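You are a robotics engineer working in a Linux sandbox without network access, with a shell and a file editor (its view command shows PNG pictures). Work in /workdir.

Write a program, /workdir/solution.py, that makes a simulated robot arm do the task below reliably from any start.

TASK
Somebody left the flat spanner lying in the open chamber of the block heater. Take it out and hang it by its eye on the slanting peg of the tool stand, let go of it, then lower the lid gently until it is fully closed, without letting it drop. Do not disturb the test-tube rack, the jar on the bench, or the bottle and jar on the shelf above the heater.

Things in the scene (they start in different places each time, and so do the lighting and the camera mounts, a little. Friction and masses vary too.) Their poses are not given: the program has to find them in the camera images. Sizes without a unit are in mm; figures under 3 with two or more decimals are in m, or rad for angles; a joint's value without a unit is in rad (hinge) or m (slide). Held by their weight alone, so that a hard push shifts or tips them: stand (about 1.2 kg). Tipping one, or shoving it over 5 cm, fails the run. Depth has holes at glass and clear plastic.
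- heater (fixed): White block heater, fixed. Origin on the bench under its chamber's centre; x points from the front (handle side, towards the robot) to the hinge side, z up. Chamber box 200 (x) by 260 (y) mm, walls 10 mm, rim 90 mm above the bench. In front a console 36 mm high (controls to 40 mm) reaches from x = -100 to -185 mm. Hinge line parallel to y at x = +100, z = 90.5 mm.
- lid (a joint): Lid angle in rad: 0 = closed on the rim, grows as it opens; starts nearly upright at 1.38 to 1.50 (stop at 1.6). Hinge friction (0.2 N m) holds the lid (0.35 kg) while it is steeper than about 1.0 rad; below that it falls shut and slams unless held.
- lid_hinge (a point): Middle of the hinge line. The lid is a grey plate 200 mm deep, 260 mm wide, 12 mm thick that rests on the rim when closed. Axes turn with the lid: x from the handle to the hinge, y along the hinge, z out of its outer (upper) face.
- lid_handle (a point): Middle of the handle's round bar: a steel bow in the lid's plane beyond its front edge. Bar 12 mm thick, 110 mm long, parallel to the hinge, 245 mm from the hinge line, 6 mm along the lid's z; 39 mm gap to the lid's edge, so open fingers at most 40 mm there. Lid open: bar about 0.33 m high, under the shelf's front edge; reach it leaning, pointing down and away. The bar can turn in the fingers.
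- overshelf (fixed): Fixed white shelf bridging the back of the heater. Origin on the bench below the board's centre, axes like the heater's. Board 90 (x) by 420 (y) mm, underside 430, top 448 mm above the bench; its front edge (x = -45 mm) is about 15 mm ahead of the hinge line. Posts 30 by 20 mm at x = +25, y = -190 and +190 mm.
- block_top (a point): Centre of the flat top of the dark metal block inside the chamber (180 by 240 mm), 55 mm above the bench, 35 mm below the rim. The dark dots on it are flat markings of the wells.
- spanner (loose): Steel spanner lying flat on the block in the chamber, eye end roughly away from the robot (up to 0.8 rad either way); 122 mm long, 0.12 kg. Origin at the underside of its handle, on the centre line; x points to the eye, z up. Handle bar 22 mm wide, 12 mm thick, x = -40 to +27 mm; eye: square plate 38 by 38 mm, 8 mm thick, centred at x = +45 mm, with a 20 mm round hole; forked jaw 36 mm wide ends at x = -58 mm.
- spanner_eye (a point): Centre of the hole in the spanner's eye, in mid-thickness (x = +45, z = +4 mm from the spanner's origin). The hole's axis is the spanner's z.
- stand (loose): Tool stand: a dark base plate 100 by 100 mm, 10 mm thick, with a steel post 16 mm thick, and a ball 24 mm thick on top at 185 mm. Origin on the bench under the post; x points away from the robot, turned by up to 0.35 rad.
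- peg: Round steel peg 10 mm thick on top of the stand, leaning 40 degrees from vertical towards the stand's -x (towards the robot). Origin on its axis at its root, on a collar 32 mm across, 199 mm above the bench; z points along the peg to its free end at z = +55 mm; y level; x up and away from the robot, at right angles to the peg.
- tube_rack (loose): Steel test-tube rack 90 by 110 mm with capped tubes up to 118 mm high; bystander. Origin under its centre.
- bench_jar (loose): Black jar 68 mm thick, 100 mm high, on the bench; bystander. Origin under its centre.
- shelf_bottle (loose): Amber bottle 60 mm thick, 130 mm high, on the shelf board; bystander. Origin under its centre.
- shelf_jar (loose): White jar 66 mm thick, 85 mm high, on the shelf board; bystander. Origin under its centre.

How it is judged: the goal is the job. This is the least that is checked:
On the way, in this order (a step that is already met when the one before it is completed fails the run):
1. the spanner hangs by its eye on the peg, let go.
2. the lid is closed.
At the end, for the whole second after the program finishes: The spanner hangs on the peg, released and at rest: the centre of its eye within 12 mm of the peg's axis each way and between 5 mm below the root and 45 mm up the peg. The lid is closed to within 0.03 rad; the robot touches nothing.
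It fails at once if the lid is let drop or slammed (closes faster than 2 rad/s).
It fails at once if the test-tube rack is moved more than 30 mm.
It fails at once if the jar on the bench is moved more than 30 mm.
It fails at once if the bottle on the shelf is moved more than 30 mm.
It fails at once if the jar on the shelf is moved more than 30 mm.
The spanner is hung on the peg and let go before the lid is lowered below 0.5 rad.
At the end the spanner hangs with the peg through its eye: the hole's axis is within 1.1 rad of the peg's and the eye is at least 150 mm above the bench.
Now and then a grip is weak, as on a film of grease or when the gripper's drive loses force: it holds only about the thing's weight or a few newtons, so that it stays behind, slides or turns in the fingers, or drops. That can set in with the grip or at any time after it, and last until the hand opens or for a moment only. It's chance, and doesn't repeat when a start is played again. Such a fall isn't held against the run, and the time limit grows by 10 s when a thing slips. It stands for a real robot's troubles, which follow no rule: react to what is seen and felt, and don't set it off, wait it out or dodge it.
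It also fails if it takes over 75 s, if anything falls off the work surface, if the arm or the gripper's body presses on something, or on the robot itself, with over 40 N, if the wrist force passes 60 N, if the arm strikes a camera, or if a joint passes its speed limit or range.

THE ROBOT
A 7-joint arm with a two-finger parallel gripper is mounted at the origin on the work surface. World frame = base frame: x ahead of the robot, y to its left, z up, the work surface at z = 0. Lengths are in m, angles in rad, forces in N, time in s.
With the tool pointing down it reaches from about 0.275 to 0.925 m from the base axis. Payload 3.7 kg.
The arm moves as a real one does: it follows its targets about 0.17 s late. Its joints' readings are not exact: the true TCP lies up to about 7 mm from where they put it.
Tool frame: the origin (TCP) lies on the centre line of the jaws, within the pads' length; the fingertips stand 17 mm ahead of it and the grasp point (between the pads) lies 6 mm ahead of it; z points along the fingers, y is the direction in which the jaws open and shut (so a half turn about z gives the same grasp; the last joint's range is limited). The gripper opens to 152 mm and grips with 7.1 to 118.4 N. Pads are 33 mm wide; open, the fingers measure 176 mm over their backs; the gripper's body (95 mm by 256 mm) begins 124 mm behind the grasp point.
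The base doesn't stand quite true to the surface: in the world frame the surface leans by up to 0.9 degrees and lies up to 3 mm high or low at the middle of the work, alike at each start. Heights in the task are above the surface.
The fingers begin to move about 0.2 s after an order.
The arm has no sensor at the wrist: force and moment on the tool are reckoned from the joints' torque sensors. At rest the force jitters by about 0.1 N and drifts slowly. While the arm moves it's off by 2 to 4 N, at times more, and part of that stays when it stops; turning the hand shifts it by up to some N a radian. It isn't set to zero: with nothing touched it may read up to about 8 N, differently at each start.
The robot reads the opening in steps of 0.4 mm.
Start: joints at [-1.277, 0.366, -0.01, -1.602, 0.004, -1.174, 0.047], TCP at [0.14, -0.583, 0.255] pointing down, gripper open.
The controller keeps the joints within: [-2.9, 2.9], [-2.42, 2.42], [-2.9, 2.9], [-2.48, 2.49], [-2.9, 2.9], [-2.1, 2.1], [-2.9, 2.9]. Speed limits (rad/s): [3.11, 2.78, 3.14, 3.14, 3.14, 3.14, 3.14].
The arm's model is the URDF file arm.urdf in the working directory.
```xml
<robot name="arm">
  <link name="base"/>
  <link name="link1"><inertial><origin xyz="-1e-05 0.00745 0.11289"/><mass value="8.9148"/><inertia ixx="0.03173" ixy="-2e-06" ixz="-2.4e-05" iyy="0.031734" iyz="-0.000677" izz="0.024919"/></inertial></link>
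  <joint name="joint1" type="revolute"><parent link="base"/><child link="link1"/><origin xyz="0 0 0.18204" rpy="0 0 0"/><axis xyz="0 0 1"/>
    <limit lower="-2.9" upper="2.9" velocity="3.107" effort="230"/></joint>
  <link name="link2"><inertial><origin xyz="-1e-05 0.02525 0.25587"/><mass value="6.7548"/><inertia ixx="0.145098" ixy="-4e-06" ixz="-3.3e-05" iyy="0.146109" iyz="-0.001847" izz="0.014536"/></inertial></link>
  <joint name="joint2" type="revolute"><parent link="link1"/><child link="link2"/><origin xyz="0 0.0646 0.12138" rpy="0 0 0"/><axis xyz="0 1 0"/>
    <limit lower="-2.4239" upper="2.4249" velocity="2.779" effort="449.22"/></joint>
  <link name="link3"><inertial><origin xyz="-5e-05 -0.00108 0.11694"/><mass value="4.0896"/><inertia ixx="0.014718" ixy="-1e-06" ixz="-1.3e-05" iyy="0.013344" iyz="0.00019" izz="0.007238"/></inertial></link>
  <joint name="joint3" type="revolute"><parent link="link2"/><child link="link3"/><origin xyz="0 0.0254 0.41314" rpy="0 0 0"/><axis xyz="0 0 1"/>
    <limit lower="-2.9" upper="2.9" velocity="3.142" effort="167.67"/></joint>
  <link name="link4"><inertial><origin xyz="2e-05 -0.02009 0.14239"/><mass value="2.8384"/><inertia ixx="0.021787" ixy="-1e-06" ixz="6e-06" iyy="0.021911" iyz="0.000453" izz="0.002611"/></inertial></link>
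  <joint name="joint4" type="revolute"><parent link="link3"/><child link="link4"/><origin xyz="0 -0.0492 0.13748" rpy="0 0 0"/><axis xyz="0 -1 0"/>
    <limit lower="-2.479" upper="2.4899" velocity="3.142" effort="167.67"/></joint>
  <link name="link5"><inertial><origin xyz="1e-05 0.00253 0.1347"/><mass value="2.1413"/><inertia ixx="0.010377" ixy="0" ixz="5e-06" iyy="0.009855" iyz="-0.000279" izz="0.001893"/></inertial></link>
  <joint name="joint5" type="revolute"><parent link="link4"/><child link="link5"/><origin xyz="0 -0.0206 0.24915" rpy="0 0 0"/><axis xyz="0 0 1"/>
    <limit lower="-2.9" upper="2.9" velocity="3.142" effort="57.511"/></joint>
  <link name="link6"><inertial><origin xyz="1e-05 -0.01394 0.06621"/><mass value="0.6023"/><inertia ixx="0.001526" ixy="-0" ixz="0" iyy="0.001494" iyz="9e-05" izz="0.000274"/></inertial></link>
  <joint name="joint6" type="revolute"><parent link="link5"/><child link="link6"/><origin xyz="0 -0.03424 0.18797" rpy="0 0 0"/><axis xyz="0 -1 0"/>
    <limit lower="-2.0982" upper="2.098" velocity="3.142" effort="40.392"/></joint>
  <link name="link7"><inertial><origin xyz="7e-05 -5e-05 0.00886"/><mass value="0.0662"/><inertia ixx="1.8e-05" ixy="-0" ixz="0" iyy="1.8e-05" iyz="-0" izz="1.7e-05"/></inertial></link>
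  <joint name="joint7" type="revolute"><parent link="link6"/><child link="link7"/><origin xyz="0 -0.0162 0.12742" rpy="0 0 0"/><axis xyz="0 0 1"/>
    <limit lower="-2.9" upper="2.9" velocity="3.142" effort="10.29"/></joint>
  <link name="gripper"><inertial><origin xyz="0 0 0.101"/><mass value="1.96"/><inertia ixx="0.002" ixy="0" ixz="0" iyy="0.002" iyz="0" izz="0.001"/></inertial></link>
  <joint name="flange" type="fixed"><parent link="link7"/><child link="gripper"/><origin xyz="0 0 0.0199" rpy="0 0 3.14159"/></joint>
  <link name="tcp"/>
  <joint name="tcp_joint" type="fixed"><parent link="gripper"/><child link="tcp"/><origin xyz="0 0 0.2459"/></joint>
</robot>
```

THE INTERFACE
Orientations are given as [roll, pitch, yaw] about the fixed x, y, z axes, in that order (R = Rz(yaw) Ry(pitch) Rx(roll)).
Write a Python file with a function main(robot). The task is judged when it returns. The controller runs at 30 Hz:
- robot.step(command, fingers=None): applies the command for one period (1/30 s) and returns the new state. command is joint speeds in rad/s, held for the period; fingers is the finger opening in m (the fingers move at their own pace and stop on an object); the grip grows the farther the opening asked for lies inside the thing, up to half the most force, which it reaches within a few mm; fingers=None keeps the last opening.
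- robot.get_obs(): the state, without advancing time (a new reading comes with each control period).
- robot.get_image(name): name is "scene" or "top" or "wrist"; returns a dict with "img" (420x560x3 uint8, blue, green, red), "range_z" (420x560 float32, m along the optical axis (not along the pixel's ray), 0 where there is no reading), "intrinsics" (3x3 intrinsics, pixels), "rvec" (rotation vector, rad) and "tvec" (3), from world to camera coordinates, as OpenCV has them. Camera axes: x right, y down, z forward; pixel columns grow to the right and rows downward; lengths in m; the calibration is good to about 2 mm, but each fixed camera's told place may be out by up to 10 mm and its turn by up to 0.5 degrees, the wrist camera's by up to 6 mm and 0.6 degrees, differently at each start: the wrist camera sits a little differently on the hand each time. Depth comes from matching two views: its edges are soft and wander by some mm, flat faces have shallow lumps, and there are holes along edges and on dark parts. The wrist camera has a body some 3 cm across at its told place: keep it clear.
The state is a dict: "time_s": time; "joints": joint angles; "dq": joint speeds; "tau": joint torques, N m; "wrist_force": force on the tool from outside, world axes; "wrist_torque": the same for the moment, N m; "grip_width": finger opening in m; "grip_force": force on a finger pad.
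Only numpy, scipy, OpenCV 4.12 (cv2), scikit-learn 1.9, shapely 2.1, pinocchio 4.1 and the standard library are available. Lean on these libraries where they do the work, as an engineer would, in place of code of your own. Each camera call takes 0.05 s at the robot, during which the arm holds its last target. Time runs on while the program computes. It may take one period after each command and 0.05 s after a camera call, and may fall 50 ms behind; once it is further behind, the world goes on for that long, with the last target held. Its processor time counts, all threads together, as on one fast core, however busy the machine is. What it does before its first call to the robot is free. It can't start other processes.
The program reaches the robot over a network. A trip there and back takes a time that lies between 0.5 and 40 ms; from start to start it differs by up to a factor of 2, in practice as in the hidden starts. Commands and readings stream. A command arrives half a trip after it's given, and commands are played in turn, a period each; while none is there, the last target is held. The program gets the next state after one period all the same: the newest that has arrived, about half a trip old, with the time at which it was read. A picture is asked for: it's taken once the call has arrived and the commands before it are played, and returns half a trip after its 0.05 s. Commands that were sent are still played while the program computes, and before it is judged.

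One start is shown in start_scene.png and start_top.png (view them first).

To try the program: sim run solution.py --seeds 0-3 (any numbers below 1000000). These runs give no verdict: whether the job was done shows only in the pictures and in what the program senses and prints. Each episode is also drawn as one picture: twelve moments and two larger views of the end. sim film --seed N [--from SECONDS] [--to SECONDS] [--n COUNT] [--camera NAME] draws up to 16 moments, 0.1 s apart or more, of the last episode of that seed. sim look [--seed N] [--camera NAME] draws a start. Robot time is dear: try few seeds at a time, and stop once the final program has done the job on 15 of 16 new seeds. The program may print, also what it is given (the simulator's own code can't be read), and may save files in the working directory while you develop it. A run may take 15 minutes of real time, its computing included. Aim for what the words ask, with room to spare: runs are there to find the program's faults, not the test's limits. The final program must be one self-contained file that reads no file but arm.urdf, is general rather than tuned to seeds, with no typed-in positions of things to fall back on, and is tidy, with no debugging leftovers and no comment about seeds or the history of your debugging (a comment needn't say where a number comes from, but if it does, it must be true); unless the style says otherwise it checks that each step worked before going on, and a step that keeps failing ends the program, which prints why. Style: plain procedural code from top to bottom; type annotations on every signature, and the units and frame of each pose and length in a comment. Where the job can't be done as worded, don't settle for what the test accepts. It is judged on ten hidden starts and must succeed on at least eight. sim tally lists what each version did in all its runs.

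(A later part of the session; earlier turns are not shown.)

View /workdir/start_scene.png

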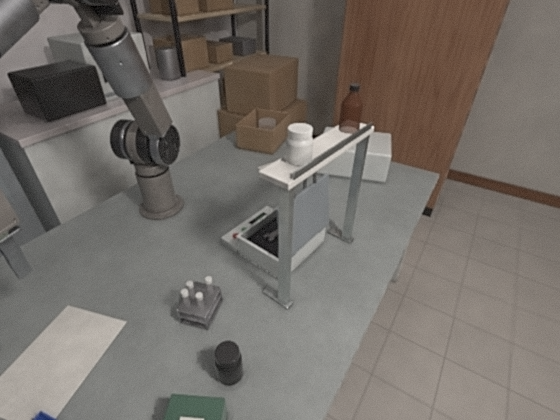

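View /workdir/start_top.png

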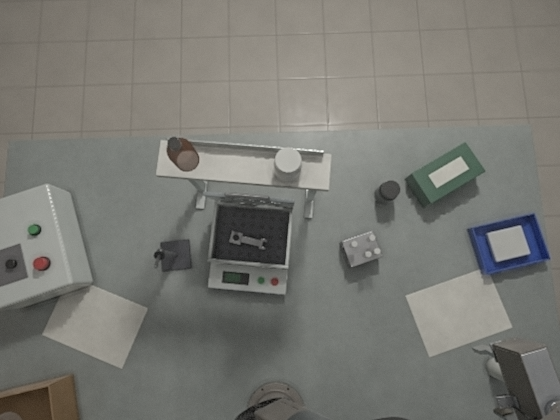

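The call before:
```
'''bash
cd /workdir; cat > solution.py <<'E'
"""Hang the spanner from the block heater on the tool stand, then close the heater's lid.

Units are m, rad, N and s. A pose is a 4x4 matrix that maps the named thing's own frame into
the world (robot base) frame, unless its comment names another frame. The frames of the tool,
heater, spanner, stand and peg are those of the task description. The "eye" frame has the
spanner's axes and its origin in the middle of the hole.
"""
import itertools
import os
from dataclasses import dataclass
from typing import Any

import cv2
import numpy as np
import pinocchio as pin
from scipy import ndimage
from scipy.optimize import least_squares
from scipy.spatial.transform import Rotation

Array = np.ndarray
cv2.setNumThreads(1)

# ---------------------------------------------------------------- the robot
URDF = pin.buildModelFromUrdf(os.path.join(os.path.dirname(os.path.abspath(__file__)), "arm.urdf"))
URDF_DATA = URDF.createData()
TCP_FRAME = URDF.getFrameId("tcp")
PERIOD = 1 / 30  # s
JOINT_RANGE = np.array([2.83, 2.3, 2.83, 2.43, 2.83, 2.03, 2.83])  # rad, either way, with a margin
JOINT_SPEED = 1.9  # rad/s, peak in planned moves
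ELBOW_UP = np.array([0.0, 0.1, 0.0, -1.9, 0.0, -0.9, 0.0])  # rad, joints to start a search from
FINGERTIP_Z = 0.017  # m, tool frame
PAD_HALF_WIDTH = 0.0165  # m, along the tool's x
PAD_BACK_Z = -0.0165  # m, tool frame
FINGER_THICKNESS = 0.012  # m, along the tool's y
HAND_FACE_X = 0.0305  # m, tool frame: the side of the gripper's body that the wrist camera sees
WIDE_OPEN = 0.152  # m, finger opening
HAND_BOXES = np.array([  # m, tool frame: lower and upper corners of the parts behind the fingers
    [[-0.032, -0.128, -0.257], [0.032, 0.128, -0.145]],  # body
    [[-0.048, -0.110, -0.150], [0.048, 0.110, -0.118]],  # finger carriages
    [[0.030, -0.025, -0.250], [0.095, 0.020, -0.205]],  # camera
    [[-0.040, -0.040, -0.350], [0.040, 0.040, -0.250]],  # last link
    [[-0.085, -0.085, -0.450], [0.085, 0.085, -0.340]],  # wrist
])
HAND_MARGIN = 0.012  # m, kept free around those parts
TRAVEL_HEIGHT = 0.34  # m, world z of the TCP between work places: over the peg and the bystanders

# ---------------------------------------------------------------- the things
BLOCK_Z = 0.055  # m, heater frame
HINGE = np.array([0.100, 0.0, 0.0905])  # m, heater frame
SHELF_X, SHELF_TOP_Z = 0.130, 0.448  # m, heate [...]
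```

View /workdir/m.png

View /workdir/m2.png

```text
   fit 0.84 [ 0.6188  0.0465 -1.6562] [ 0. -0. -0.] 0.011
0 [ 2.4434 -0.9725  1.6562] [ 0.619  -0.0235] -0.18995031714439392 [ 0.484  -0.2943]
   fit 0.77 [-0.0492 -0.0301 -2.566 ] [ 0. -0. -0.] 0.009
1 [-0.6619  0.5776  2.566 ] [ 0.5767 -0.0461] 0.04556376114487649 [0.5264 0.2982]
   fit 0.92 [0.2687 0.3138 3.1107] [ 0.  0. -0.] 0.009
2 [-2.1461 -0.0018 -3.1107] [0.6072 0.0056] -0.17475834488868713 [0.514  0.3294]
   fit 0.91 [ 0.3709 -0.0217 -1.1791] [ 0. -0. -0.] 0.009
3 [1.6555 4.3534 1.1791] [0.5872 0.0927] 0.1716437190771103 [ 0.4975 -0.3067]
   fit 0.81 [ 0.3581 -0.3693  0.8326] [-0. -0.  0.] 0.009
4 [ 3.8822 -0.9709 -0.8326] [ 0.6005 -0.0176] -0.174832284450531 [0.4934 0.3421]
   fit 0.83 [ 1.0805 -0.0216  1.3488] [-0.  0.  0.] 0.009
5 [-5.2495 -1.1679 -1.3488] [0.6042 0.0523] -0.08710175007581712 [ 0.5107 -0.3349]
   fit 0.79 [ 0.1453  0.0197 -4.2219] [ 0. -0. -0.] 0.008
6 [-0.2233 -1.4852  4.2219] [ 0.6018 -0.0178] -0.04541799798607826 [1.2396 0.3913]
   fit 0.93 [-0.8655  0.2251 -1.6096] [-0. -0. -0.] 0.01
7 [0.5921 1.7826 1.6096] [0.5982 0.0785] -0.10383814573287964 [ 0.4894 -0.3245]
   fit 0.86 [ 0.6009  0.0498 -1.6352] [ 0. -0. -0.] 0.009
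   fit 0.75 [3.9914 0.2248 0.966 ] [-0.0016 -0.015  -0.0035] 0.012
stand [[ 0.9967 -0.0797 -0.0151  0.4771]
 [ 0.0797  0.9968  0.0003 -0.3008]
 [ 0.015  -0.0015  0.9999  0.001 ]]
   fit 0.87 [-0.6569  0.106   0.1051] [-0.0025  0.0023  0.    ] 0.01
[[ 0.9999 -0.0114  0.0023 -0.0004]
 [ 0.0115  0.9999 -0.007  -0.0008]
 [-0.0022  0.0071  1.     -0.0001]]
   fit 0.87 [-21.8131 -20.0067  -1.9079] [-0.0062  0.0023  0.0005] 0.011
heater [[ 0.9821  0.1883  0.0034  0.5938]
 [-0.1883  0.9821  0.0056 -0.039 ]
 [-0.0023 -0.0062  1.     -0.0026]] 1.3856429138027433
   fit 1.0 [ 1.7996 -0.321  -1.4286] [ 0.001   0.0021 -0.0256] 0.01
   fit 0.7 [ 0.4531 -1.1118 -0.8444] [-0.0012  0.0285 -0.0132] 0.009
   fit 1.0 [ 0.3031  2.0467 -1.3063] [-0.0001 -0.0017  0.1297] 0.009
   fit 1.0 [ 1.6818 -0.5697 -1.4703] [ 0.0013  0.0043 -0.1827] 0.009
0.23443984985351562 [[ 0.4766 -0.8791  0.0019 -0.0149]
 [ 0.8791  0.4766  0.0014  0.0041]
 [-0.0021  0.001   1.      0.0546]]
Traceback (most recent call last):
  File "/workdir/off.py", line 38, in <module>
    t=time.time();print(S.plan_grasp(sp,np.vstack([S.fixture_points(h,S.find_open_lid(v,h),st),S.raised_points(v,sp)])),time.time()-t)
                        ~~~~~~~~~~~~^^^^^^^^^^^^^^^^^^^^^^^^^^^^^^^^^^^^^^^^^^^^^^^^^^^^^^^^^^^^^^^^^^^^^^^^^^^^^^^^^^^
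  File "/workdir/solution.py", line 689, in plan_grasp
    raise Failure("there is no room for the hand around the spanner")
solution.Failure: there is no room for the hand around the spanner
```

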